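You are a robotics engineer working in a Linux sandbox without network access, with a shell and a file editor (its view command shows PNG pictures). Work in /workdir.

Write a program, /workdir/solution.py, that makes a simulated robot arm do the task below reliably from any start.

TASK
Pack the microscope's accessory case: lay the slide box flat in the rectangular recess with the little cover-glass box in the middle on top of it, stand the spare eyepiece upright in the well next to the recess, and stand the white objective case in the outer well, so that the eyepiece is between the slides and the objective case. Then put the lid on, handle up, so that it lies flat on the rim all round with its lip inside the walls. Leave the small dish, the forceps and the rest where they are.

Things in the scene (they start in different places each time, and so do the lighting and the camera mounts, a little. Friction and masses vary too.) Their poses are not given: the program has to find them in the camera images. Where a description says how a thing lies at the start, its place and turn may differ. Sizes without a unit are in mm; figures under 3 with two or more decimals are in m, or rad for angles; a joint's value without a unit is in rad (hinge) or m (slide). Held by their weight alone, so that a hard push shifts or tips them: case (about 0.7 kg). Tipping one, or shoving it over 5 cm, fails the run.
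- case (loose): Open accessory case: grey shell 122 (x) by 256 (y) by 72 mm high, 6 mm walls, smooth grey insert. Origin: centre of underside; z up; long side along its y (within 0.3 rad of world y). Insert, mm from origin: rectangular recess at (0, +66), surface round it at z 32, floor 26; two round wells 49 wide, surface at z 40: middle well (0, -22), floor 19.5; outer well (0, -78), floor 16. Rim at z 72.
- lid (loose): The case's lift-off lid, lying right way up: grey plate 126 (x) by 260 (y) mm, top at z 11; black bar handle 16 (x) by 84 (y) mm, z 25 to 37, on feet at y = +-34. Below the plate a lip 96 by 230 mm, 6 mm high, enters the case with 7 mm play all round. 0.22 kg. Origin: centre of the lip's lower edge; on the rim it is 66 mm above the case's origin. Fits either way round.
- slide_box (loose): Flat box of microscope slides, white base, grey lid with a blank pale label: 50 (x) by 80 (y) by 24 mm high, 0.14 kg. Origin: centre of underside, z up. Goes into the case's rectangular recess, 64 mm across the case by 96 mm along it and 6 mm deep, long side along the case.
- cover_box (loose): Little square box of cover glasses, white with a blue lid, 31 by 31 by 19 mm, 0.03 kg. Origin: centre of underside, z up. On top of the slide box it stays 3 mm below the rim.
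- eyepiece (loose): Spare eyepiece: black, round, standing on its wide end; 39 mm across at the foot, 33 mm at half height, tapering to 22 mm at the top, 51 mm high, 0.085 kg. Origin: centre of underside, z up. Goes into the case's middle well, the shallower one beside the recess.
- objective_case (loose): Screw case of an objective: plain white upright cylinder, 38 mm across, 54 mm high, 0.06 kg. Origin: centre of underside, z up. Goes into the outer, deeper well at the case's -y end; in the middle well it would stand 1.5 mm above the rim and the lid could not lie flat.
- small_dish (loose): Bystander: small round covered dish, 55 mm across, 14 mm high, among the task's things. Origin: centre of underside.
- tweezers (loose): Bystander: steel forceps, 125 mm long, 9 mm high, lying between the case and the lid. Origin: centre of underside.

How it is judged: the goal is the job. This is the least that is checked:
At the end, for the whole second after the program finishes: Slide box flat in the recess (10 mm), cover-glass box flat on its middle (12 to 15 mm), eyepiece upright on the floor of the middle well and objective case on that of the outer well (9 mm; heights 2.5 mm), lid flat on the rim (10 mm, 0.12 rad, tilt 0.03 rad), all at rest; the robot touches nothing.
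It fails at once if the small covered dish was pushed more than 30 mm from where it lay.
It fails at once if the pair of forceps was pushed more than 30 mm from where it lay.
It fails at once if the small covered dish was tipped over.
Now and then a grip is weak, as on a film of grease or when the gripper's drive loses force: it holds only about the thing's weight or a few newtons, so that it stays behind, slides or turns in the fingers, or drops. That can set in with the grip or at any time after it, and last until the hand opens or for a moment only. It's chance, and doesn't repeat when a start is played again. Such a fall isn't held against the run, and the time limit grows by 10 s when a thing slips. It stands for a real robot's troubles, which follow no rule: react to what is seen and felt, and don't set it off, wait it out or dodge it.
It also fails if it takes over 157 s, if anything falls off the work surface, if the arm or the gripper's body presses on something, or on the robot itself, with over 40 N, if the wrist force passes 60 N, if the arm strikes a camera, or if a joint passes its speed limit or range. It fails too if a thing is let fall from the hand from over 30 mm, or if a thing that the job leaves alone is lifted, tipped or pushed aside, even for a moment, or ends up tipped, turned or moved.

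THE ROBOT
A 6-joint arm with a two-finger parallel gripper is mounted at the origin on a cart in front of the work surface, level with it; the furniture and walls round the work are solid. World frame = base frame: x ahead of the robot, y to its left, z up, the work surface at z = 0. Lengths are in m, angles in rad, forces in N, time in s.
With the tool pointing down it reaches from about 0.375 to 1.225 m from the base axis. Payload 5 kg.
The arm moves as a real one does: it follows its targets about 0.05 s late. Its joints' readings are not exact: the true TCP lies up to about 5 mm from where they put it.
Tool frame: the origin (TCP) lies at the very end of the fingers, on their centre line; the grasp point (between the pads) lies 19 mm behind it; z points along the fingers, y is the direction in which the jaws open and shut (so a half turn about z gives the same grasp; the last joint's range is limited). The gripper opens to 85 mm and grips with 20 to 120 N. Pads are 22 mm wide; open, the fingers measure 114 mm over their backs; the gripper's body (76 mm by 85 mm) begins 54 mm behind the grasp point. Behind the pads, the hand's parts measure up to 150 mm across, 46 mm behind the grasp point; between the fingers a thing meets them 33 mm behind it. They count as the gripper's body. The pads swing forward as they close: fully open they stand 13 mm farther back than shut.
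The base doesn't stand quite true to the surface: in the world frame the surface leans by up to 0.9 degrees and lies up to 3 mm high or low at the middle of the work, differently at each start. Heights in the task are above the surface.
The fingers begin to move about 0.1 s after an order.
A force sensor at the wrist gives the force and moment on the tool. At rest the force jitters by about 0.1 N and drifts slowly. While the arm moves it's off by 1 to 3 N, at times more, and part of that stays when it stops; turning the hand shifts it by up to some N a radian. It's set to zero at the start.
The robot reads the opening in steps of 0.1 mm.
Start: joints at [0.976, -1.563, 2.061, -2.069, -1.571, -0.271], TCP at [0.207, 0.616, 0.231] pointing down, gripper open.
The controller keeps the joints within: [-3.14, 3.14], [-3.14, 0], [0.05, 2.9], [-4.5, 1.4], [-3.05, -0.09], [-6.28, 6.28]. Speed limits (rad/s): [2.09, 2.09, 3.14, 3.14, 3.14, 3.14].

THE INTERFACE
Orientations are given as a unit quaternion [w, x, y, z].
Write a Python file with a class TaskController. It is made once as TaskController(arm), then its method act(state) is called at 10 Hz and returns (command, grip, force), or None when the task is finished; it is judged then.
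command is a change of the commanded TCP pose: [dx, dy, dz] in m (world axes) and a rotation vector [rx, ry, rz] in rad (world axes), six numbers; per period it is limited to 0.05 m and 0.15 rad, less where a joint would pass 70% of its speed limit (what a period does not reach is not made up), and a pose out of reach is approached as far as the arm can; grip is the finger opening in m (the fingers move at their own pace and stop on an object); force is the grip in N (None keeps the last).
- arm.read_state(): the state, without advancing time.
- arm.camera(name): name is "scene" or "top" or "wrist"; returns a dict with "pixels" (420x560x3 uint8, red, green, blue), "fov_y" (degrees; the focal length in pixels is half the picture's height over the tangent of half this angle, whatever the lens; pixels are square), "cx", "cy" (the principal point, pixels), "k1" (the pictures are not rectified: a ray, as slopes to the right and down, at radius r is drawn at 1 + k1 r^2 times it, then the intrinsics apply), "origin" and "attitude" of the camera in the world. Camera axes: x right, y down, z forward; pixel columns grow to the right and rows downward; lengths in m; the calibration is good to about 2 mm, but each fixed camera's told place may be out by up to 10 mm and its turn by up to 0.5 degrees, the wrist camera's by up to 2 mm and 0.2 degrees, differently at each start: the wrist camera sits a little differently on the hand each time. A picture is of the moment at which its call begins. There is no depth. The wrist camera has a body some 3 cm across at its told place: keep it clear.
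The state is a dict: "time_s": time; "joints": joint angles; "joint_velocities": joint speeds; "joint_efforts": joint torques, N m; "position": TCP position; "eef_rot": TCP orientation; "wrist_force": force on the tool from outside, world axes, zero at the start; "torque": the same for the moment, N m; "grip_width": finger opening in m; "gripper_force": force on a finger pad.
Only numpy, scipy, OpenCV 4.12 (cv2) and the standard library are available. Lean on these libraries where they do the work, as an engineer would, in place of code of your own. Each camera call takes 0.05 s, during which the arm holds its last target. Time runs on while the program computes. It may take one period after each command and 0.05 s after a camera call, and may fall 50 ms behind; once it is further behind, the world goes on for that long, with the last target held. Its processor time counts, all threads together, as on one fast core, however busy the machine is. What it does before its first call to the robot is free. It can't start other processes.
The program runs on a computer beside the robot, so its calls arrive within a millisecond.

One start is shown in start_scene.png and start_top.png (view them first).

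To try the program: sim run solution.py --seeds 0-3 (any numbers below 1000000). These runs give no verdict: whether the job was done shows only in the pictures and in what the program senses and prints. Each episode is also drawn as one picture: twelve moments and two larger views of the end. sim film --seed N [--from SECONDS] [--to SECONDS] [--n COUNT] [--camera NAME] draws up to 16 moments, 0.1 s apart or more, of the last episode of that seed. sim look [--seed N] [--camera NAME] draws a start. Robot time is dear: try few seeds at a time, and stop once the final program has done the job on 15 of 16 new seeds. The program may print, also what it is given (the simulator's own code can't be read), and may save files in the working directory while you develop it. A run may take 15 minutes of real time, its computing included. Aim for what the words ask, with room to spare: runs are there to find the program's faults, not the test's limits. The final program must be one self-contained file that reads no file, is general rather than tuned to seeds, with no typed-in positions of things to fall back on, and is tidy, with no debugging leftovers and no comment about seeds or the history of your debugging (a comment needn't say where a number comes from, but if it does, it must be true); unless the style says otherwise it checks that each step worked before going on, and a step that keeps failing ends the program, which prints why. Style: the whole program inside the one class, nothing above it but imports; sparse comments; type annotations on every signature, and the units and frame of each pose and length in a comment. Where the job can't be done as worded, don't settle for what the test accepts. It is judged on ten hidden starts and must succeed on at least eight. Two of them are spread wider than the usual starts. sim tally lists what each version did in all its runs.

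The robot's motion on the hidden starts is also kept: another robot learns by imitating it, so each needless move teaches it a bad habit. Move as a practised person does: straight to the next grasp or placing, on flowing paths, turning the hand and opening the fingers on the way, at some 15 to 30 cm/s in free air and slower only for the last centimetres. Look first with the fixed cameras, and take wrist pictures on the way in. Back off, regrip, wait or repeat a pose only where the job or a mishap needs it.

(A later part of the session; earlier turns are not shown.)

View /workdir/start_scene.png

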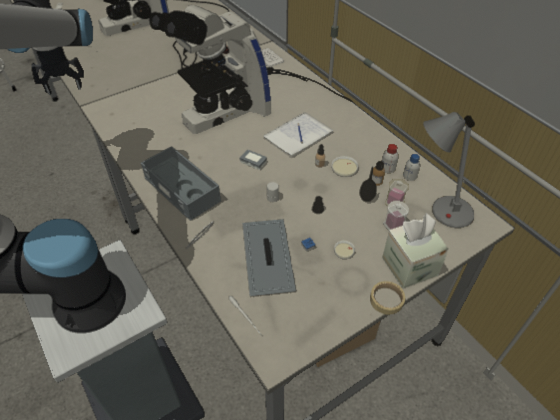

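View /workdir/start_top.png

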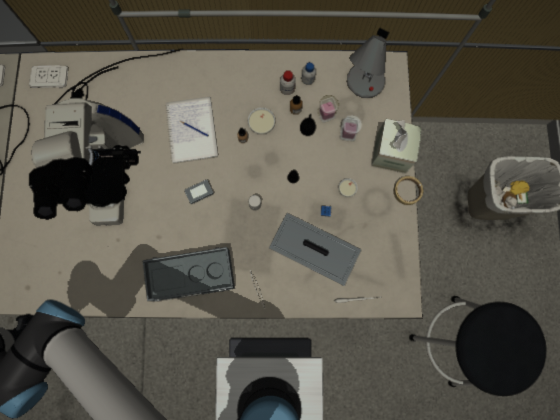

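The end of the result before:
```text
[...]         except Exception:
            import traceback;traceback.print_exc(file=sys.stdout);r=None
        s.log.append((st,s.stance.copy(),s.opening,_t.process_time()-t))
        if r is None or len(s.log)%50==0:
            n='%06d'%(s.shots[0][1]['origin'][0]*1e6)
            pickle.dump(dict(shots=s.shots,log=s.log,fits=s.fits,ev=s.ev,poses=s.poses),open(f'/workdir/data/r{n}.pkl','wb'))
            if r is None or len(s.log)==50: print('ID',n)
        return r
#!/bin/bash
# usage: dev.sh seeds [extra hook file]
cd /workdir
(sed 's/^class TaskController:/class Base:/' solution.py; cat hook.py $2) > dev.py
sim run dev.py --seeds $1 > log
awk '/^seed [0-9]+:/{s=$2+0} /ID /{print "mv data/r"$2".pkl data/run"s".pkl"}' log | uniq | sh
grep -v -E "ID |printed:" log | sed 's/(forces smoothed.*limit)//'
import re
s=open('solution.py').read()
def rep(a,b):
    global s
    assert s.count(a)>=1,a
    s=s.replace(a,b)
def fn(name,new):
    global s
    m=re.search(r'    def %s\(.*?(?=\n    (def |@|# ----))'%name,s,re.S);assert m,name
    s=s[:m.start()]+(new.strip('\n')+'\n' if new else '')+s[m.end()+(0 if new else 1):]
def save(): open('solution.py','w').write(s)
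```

```bash
cd /workdir && sed -n 244,268p solution.py; echo ......; sed -n 703,761p solution.py; sim film --seed 106 --from 26.0 --to 28.6 --n 16 --camera wrist; python3 rep.py 106 0 20 | tail -40
```

```text
            if price < best:
                price += sum(self.crowding(np.r_[stance[:4], slant], self.gripped + 0.012, near) for slant in {pitch, *later})
            if price < best:
                best, goal = price, stance
        goal[2] += self.ground(goal) - self.corners(name, self.hand_pose(goal) @ self.held)[:, 2].min()
        if not (yield from self.travel(goal + (0, 0, 0.005, 0, 0), self.ground(goal) + 0.17, load=name)):
            yield from self.touch_down(name, goal[2])
        yield from self.release()

    def find(self, name: str) -> Iterator[np.ndarray]:
        """Looks for a thing where it last was, then round about, then over the whole bench and in the case."""
        at = self.corners(name, self.poses[name]).mean(0)
        yield from self.rise(max(self.ground(at) + (0.12 if name == "lid" else 0.095), at[2] + 0.03), 0)
        if self.identify(name, self.wrist_view(), [at], 0.65) or (yield from self.look_round(name, at)):
            return
        aside = np.array([0.3, -0.48 if self.stance[1] < 0 else 0.48, 0.24, self.packing_yaw(), 0])
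        yield from self.travel(aside, aside[2])
        top = self.view(self.arm.camera("top"))
        top.origin = top.origin + self.top_error()
        for place in self.blobs(name, top)[:2] + [self.poses["case"][:3, 3]]:
            if (yield from self.look_round(name, place)):
                return
        raise self.Mishap(f"the {name} cannot be found")

    def look_round(self, name: str, place: np.ndarray) -> Generator[np.ndarray, None, bool]:
......
        skin = np.log(cv2.remap(view.pixels, self.project(view, wall).astype(np.float32), None, cv2.INTER_LINEAR) + np.float32(8))
        # Its blue print is near the top, and its seam is a little below the middle.
        ink = cv2.blur(skin[..., 2] - skin[..., 0], (9, 9)).max(0)
        light = skin.mean(2)
        seam = abs(np.median(cv2.blur(light, (3, 5)) - cv2.blur(light, (13, 5)), axis=0))
        return float(ink[74:92].max() - ink[17:35].max() + 5 * (seam[36:48].max() - seam[61:73].max()))

    def tints(self, name: str, pose: np.ndarray, view: SimpleNamespace, heights: Sequence[float]) -> np.ndarray:
        """Blueness of the upper face over points at the given heights on the thing's own axis."""
        points = self.apply(pose, np.outer(heights, (0, 0, 1)))
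        points[:, 2] = self.corners(name, pose)[:, 2].max()
        col, row = self.pixel(view, points)
        red, _, blue = cv2.blur(view.pixels, (5, 5))[row, col].T + 8.0
        return np.log(blue / red)

    def inspect_hold(self, name: str, view: SimpleNamespace) -> None:
        """Measures how the thing sits in the fingers, in case it has slid or turned."""
        axes, slack = view.hand[:3, :3], (0.001, 0.001, 0.002, 0, 0.01, 0.01)
        pose, quality = self.fit(name, view.hand @ self.held, [view], slack, axes, (4, 2.5, 2))
        if quality < 0.6:
            guess = view.hand @ self.frame((0, 0, 0.008)) @ self.held
            guess = self.search(name, guess, view, (0.012, 0.008), np.arange(-0.4, 0.41, 0.08), axes[:, [2, 0, 1]],
                                self.apply(view.hand, np.array([0, 0, -0.005])))
            other, better = self.fit(name, guess, [view], (0.002, 0.001, 0.003, 0, 0.05, 0.01), axes)
            if better > quality + 0.15:
                pose, quality = other, better
        if quality > 0.45:
            self.held = np.linalg.inv(view.hand) @ pose
        self.poses[name] = view.hand @ self.held

    def confirm(self, name: str, view: SimpleNamespace) -> None:
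        spin = 0 if name in self.ROUND else 0.05
        self.poses[name], quality = self.fit(name, self.poses[name], [view], (0.003, 0.003, 0.002, 0.01, 0.01, spin))
        if name != "lid":
            self.track_case(view)
        if quality < 0.45 or not self.in_place(name):
            raise self.Mishap("it is not seen in its place")

    # ---- pictures

    def wrist_view(self) -> SimpleNamespace:
        state = self.arm.read_state()
        view = self.view(self.arm.camera("wrist"))
        view.hand = self.tool_pose(state)
        lag = self.stance - self.stance_of(view.hand, self.stance[3])
        view.trust = 1 / (1 + (np.linalg.norm(lag[:2]) / 0.02) ** 2 + (lag[3] / 0.12) ** 2)  # a moving hand blurs
        view.origin = view.origin + view.hand[:3, :3] @ self.mount
        self.hide(view, view.hand, self.hand_boxes(state["grip_width"])[:-2])
        self.hide(view, view.hand, [self.prism((38, 130), -90, -82), self.prism((38, 24), -85, -64, (0, 33))])
        return view

    @staticmethod
    def view(shot: dict[str, Any]) -> SimpleNamespace:
        """A picture with its camera model, its relative brightness and blueness gradients and a blind mask."""
        image = cv2.GaussianBlur(shot["pixels"].astype(np.float32), (5, 5), 0.8)
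        level = cv2.blur(image, (15, 15)) + 15
        mix = np.array([[1 / 3, 1 / 3, 1 / 3], [-1, 0, 1]], np.float32)
        slopes = [cv2.transform(cv2.Sobel(image, -1, dx, 1 - dx, scale=1 / 8) / level, mix) for dx in (1, 0)]
        return SimpleNamespace(
picture: /workdir/pics/part_5_106.png
0.00 survey       lid            n1 q0.98 at [439.5 247.6   0. ] d [ 1.5 -1.4  0. ] r [-0.    -0.     0.017]
0.00 survey       case           n1 q0.63 at [ 431.2 -269.    -0. ] d [-0.8  1.  -0. ] r [-0.     0.    -0.027]
0.00 survey       cover box      n1 q1.00 at [591.2  49.8  -0. ] d [ 0.2 -1.2 -0. ] r [0.    0.    0.003]
0.00 survey       slide box      n1 q1.00 at [634.8 139.2  -0. ] d [-1.2  1.2 -0. ] r [-0.    -0.     0.041]
3.02 locate       slide box      n1 q1.00 at [640.  145.1  -3. ] d [-1.4  0.9 -3. ] r [ 0.    -0.     0.018]
3.27 locate       slide box      n2 q0.99 at [640.  145.2  -2.9] d [-0.1  0.   0.1] r [-0. -0.  0.]
6.72 inspect_hold slide box      n1 q0.77 at [ 455.2 -168.8  100.9] d [ 0.2 -0.2 -1.6] r [ 0.    -0.004 -0.001]
6.72 track_case   case           n1 q0.53 at [ 436.5 -267.6   -4.2] d [ 0.2 -0.  -2.7] r [-0.    -0.     0.004]
6.97 inspect_hold slide box      n1 q0.78 at [ 441.5 -194.5   83.4] d [ 0.1  0.2 -0.4] r [ 0.    -0.001 -0.004]
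6.97 track_case   case           n2 q0.46 at [ 436.3 -267.7   -4.6] d [-0.2 -0.  -0.5] r [ 0.    -0.    -0.001]
8.22 touch slide box early 0.2 width 49.6
8.82 confirm      slide box      n1 q0.83 at [-0.2 65.6 26.7] d [-0.1 -0.5 -0.1] r [-0.001  0.001 -0.004]
8.82 track_case   case           n3 q0.50 at [ 436.3 -267.6   -4.5] d [0.  0.  0.1] r [ 0. -0. -0.]
10.18 locate       cover box      n1 q1.00 at [596.4  54.9  -2.5] d [ 0.1 -0.3  0.6] r [ 0.    -0.     0.008]
10.53 locate       cover box      n2 q1.00 at [596.4  54.8  -2.1] d [-0.1 -0.1  0.4] r [-0.    -0.    -0.001]
18.77 inspect_hold cover box      n1 q1.00 at [ 456.  -172.5   97.1] d [-0.2  0.  -0.6] r [ 0.     0.    -0.001]
18.77 track_case   case           n4 q0.51 at [ 436.4 -267.6   -4.6] d [ 0.   0.  -0.1] r [ 0.    -0.001 -0.   ]
19.02 inspect_hold cover box      n1 q1.00 at [ 441.8 -195.7   81.9] d [ 0.   0.  -0.3] r [ 0.    -0.001 -0.001]
19.02 track_case   case           n4 q0.53 at [ 436.4 -267.6   -4.7] d [-0.  0. -0.] r [ 0. -0.  0.]
```

View /workdir/pics/part_5_106.png

```bash
cd /workdir && sim film --seed 106 --from 26.8 --to 28.6 --n 12 --camera scene; python3 rep.py 106 10.4 17.5 v | tail -75
```

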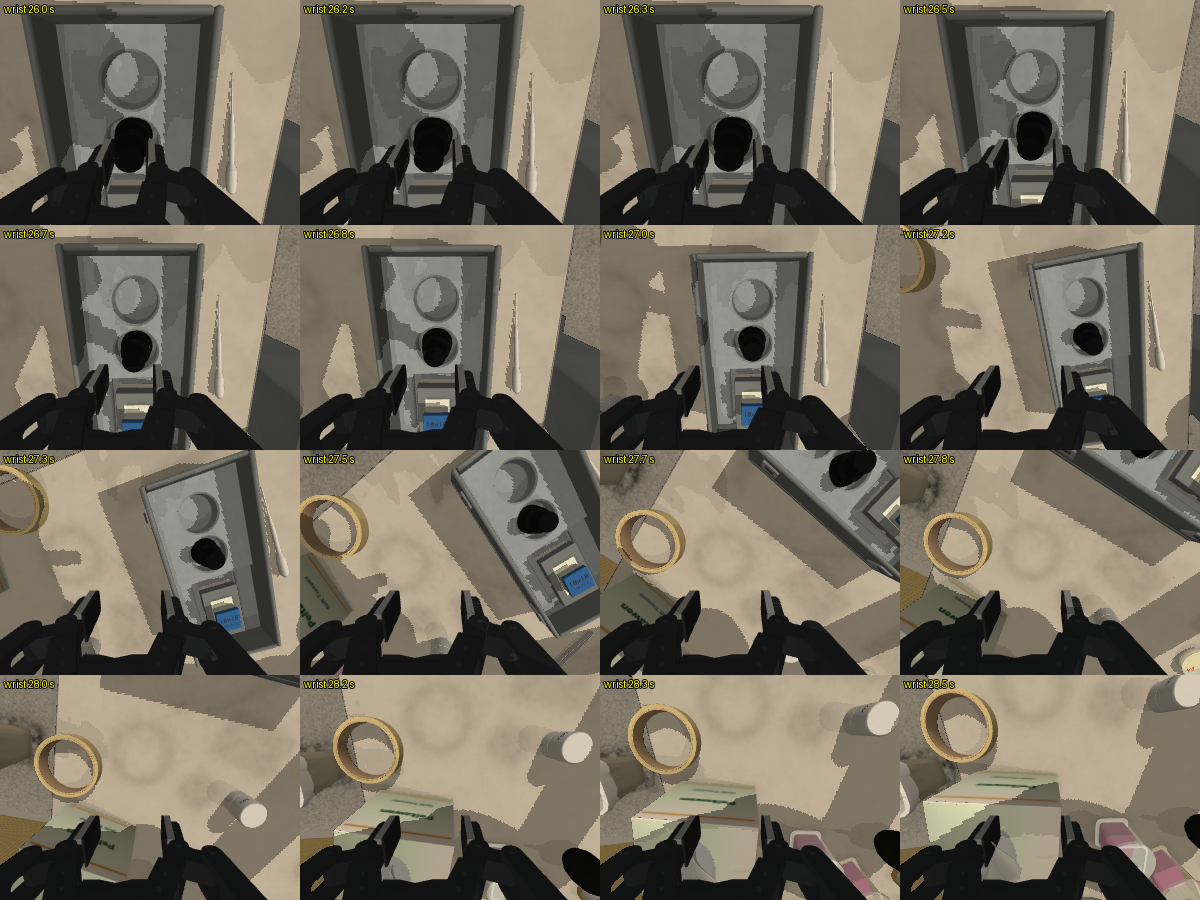

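```text
picture: /workdir/pics/part_6_106.png
10.53 locate       cover box      n2 q1.00 at [596.4  54.8  -2.1] d [-0.1 -0.1  0.4] r [-0.    -0.    -0.001]
10.43 [591.5  46.2 111.2] cmd z 95.4 yaw -0.96 p -0.00 F [ 2.  -3.   0.7] w 45.0/45 gf 0.0 cpu 0.000
10.53 [595.5  52.8 100.8] cmd z 85.7 yaw -0.96 p -0.00 F [ 2.3 -2.1  0.9] w 45.0/45 gf 0.0 cpu 0.020
10.68 [596.6  54.8  90.2] cmd z 79.1 yaw -0.96 p -0.00 F [ 1.3 -2.3  1.5] w 45.0/45 gf 0.0 cpu 0.000
10.78 [596.3  54.9  82. ] cmd z 74.8 yaw -0.96 p -0.00 F [ 2.  -2.4  0.5] w 45.0/45 gf 0.0 cpu 0.000
10.88 [596.3  54.9  76.6] cmd z 72.9 yaw -0.96 p -0.00 F [ 1.7 -2.9 -0.1] w 45.0/45 gf 0.0 cpu 0.000
10.97 [596.2  54.9  73.6] cmd z 71.7 yaw -0.96 p -0.00 F [ 1.  -2.3 -0. ] w 45.0/45 gf 0.0 cpu 0.000
11.07 [596.3  54.8  72.2] cmd z 70.5 yaw -0.96 p -0.00 F [ 1.  -2.4  0.5] w 45.0/45 gf 0.0 cpu 0.000
11.18 [596.4  54.8  71.1] cmd z 69.3 yaw -0.96 p -0.00 F [ 1.2 -1.8  0.7] w 45.0/45 gf 0.0 cpu 0.000
11.28 [596.4  54.8  69.9] cmd z 68.1 yaw -0.96 p -0.00 F [ 1.8 -1.9  0.5] w 45.0/45 gf 0.0 cpu 0.000
11.38 [596.4  54.8  68.7] cmd z 66.9 yaw -0.96 p -0.00 F [ 1.3 -2.   0.2] w 45.0/45 gf 0.0 cpu 0.000
11.47 [596.4  54.8  67.5] cmd z 65.7 yaw -0.96 p -0.00 F [ 1.3 -1.8  0.1] w 45.0/45 gf 0.0 cpu 0.000
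11.57 [596.4  54.9  66.3] cmd z 64.5 yaw -0.96 p -0.00 F [ 1.6 -1.9  0.1] w 45.0/45 gf 0.0 cpu 0.000
11.68 [596.4  54.8  65.1] cmd z 63.3 yaw -0.96 p -0.00 F [ 1.5 -1.8  0.4] w 45.0/45 gf 0.0 cpu 0.000
11.78 [596.4  54.8  63.9] cmd z 62.1 yaw -0.96 p -0.00 F [ 1.3 -2.3 -0. ] w 45.0/45 gf 0.0 cpu 0.000
11.88 [596.4  54.8  62.7] cmd z 60.9 yaw -0.96 p -0.00 F [ 1.4 -2.1  0.5] w 45.0/45 gf 0.0 cpu 0.001
11.97 [596.4  54.8  61.5] cmd z 59.7 yaw -0.96 p -0.00 F [ 1.3 -1.7  0.3] w 45.0/45 gf 0.0 cpu 0.000
12.07 [596.4  54.8  60.3] cmd z 58.5 yaw -0.96 p -0.00 F [ 0.9 -2.2  0.1] w 45.0/45 gf 0.0 cpu 0.000
12.18 [596.4  54.8  59.1] cmd z 57.3 yaw -0.96 p -0.00 F [ 1.1 -1.7  0.7] w 45.0/45 gf 0.0 cpu 0.000
12.28 [596.4  54.8  57.9] cmd z 56.1 yaw -0.96 p -0.00 F [ 1.  -2.1  0. ] w 45.0/45 gf 0.0 cpu 0.000
12.38 [596.4  54.8  56.7] cmd z 54.9 yaw -0.96 p -0.00 F [ 1.5 -1.9  0.1] w 45.0/45 gf 0.0 cpu 0.000
12.47 [596.4  54.9  55.5] cmd z 53.7 yaw -0.96 p -0.00 F [ 1.3 -2.  -0. ] w 45.0/45 gf 0.0 cpu 0.000
12.57 [596.4  54.8  54.3] cmd z 52.5 yaw -0.96 p -0.00 F [ 1.4 -2.   0.5] w 45.0/45 gf 0.0 cpu 0.000
12.68 [596.4  54.8  53.1] cmd z 51.3 yaw -0.96 p -0.00 F [ 1.2 -2.3  0.4] w 45.0/45 gf 0.0 cpu 0.000
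12.78 [596.4  54.8  51.9] cmd z 50.1 yaw -0.96 p -0.00 F [ 1.4 -1.7  0.7] w 45.0/45 gf 0.0 cpu 0.000
12.88 [596.4  54.8  50.7] cmd z 48.9 yaw -0.96 p -0.00 F [ 1.1 -1.6  0.5] w 45.0/45 gf 0.0 cpu 0.000
12.97 [596.4  54.8  49.5] cmd z 47.7 yaw -0.96 p -0.00 F [ 1.1 -1.7  0.7] w 45.0/45 gf 0.0 cpu 0.000
13.07 [596.4  54.8  48.3] cmd z 46.5 yaw -0.96 p -0.00 F [ 1.3 -1.9  0.5] w 45.0/45 gf 0.0 cpu 0.000
13.18 [596.4  54.8  47.1] cmd z 45.3 yaw -0.96 p -0.00 F [ 1.5 -1.8  0.8] w 45.0/45 gf 0.0 cpu 0.000
13.28 [596.4  54.8  45.9] cmd z 44.1 yaw -0.96 p -0.00 F [ 1.7 -1.9  0.7] w 45.0/45 gf 0.0 cpu 0.000
13.38 [596.4  54.9  44.7] cmd z 42.9 yaw -0.96 p -0.00 F [ 1.2 -1.5  0.3] w 45.0/45 gf 0.0 cpu 0.000
13.47 [596.4  54.8  43.5] cmd z 41.7 yaw -0.96 p -0.00 F [ 0.9 -1.9  0.5] w 45.0/45 gf 0.0 cpu 0.000
13.57 [596.4  54.8  42.3] cmd z 40.5 yaw -0.96 p -0.00 F [ 0.9 -2.2  0.3] w 45.0/45 gf 0.0 cpu 0.000
13.68 [596.4  54.8  41.1] cmd z 39.3 yaw -0.96 p -0.00 F [ 0.8 -2.   0.1] w 45.0/45 gf 0.0 cpu 0.000
13.78 [596.4  54.8  39.9] cmd z 38.1 yaw -0.96 p -0.00 F [ 1.3 -1.8  0.9] w 45.0/45 gf 0.0 cpu 0.000
13.88 [596.4  54.9  38.7] cmd z 36.9 yaw -0.96 p -0.00 F [ 1.2 -2.  -0.1] w 45.0/45 gf 0.0 cpu 0.001
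13.97 [596.4  54.9  37.5] cmd z 35.7 yaw -0.96 p -0.00 F [ 1.  -2.   0.5] w 45.0/45 gf 0.0 cpu 0.000
14.07 [596.4  54.8  36.3] cmd z 34.5 yaw -0.96 p -0.00 F [ 1.1 -2.   0.4] w 45.0/45 gf 0.0 cpu 0.000
14.18 [596.4  54.8  35.1] cmd z 33.3 yaw -0.96 p -0.00 F [ 0.9 -1.9  0.3] w 45.0/45 gf 0.0 cpu 0.000
14.28 [596.4  54.8  33.9] cmd z 32.1 yaw -0.96 p -0.00 F [ 1.2 -2.6  0.2] w 45.0/45 gf 0.0 cpu 0.000
14.38 [596.4  54.8  32.7] cmd z 30.9 yaw -0.96 p -0.00 F [ 1.2 -1.6  0.6] w 45.0/45 gf 0.0 cpu 0.000
14.47 [596.4  54.8  31.5] cmd z 29.7 yaw -0.96 p -0.00 F [ 0.9 -1.8  0.3] w 45.0/45 gf 0.0 cpu 0.000
14.57 [596.4  54.8  30.3] cmd z 28.5 yaw -0.96 p -0.00 F [ 1.2 -2.3  0.6] w 45.0/45 gf 0.0 cpu 0.000
14.68 [596.4  54.8  29.1] cmd z 27.3 yaw -0.96 p -0.00 F [ 1.1 -2.3  0.8] w 45.0/45 gf 0.0 cpu 0.000
14.78 [596.4  54.9  27.9] cmd z 26.1 yaw -0.96 p -0.00 F [ 1.5 -2.4  0.3] w 45.0/45 gf 0.0 cpu 0.000
14.88 [596.4  54.8  26.7] cmd z 24.9 yaw -0.96 p -0.00 F [ 1.4 -2.1  0.8] w 45.0/45 gf 0.0 cpu 0.000
14.97 [596.4  54.8  25.5] cmd z 23.7 yaw -0.96 p -0.00 F [ 1.2 -1.8  0.5] w 45.0/45 gf 0.0 cpu 0.000
15.07 [596.4  54.8  24.3] cmd z 22.5 yaw -0.96 p -0.00 F [ 1.  -2.2 -0.2] w 45.0/45 gf 0.0 cpu 0.001
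15.18 [596.4  54.8  23.1] cmd z 21.3 yaw -0.96 p -0.00 F [ 0.9 -1.7  0.3] w 45.0/45 gf 0.0 cpu 0.000
15.28 [596.4  54.8  21.9] cmd z 20.1 yaw -0.96 p -0.00 F [ 1.3 -2.   0.7] w 45.0/45 gf 0.0 cpu 0.000
15.38 [596.4  54.8  20.7] cmd z 18.9 yaw -0.96 p -0.00 F [ 1.3 -2.   0.2] w 45.0/45 gf 0.0 cpu 0.000
15.47 [596.4  54.8  19.5] cmd z 17.7 yaw -0.96 p -0.00 F [ 1.4 -2.2 -0.1] w 45.0/45 gf 0.0 cpu 0.000
15.57 [596.4  54.8  18.3] cmd z 16.5 yaw -0.96 p -0.00 F [ 1.3 -2.  -0. ] w 45.0/45 gf 0.0 cpu 0.000
15.68 [596.4  54.8  17.1] cmd z 15.3 yaw -0.96 p -0.00 F [ 1.5 -2.3  0.2] w 45.0/45 gf 0.0 cpu 0.000
15.78 [596.4  54.8  15.9] cmd z 14.1 yaw -0.96 p -0.00 F [ 1.1 -1.7  0.5] w 45.0/45 gf 0.0 cpu 0.000
15.88 [596.4  54.8  14.7] cmd z 12.9 yaw -0.96 p -0.00 F [ 1.2 -1.8  0.2] w 45.0/45 gf 0.0 cpu 0.000
15.97 [596.4  54.8  13.5] cmd z 11.7 yaw -0.96 p -0.00 F [ 1.2 -2.   0.1] w 45.0/45 gf 0.0 cpu 0.000
16.07 [596.4  54.8  12.3] cmd z 10.5 yaw -0.96 p -0.00 F [ 1.1 -1.7  0.1] w 45.0/45 gf 0.0 cpu 0.000
16.18 [596.4  54.8  11.1] cmd z 9.3 yaw -0.96 p -0.00 F [ 1.6 -2.4  0.2] w 45.0/45 gf 0.0 cpu 0.000
16.27 [596.4  54.8   9.9] cmd z 8.1 yaw -0.96 p -0.00 F [ 1.1 -1.9  0.3] w 45.0/45 gf 0.0 cpu 0.000
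16.38 [596.4  54.8   8.7] cmd z 6.9 yaw -0.96 p -0.00 F [ 1.2 -2.4  0.2] w 45.0/45 gf 0.0 cpu 0.000
16.48 [596.4  54.8   7.5] cmd z 5.7 yaw -0.96 p -0.00 F [ 0.9 -2.3  0.3] w 45.0/45 gf 0.0 cpu 0.000
16.57 [596.4  54.9   6.3] cmd z 4.5 yaw -0.96 p -0.00 F [ 1.3 -1.7  0.6] w 45.0/45 gf 0.0 cpu 0.000
16.68 [596.4  54.8   5.1] cmd z 4.5 yaw -0.96 p -0.00 F [ 0.9 -2.   0.1] w 45.0/0 gf 0.0 cpu 0.000
16.77 [596.3  54.9   4.5] cmd z 4.5 yaw -0.96 p -0.00 F [ 0.9 -2.   0.1] w 45.0/0 gf 0.0 cpu 0.000
16.88 [596.3  54.8   4.5] cmd z 4.5 yaw -0.96 p -0.00 F [ 0.9 -2.  -0.1] w 31.7/0 gf 0.0 cpu 0.000
16.98 [596.5  54.8   4.6] cmd z 4.5 yaw -0.96 p -0.00 F [ 1.1 -1.9  1.4] w 30.5/0 gf 20.3 cpu 0.000
17.07 [596.5  54.8   4.6] cmd z 8.2 yaw -0.96 p -0.00 F [ 1.1 -1.9  1.4] w 30.5/0 gf 20.3 cpu 0.000
17.18 [596.2  54.9   6.3] cmd z 19.0 yaw -0.96 p -0.00 F [ 1.9 -0.9 -0.2] w 30.5/0 gf 20.1 cpu 0.000
17.27 [596.   54.9  13.7] cmd z 37.1 yaw -0.96 p -0.00 F [ 0.5 -1.7 -0.2] w 30.5/0 gf 20.1 cpu 0.000
17.38 [596.   54.9  28.4] cmd z 59.7 yaw -0.96 p -0.00 F [ 0.8 -2.8 -0.7] w 30.5/0 gf 20.1 cpu 0.001
17.48 [596.2  54.9  49.1] cmd z 76.1 yaw -0.96 p -0.00 F [ 0.3 -1.4 -0.7] w 30.5/0 gf 20.1 cpu 0.000
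```

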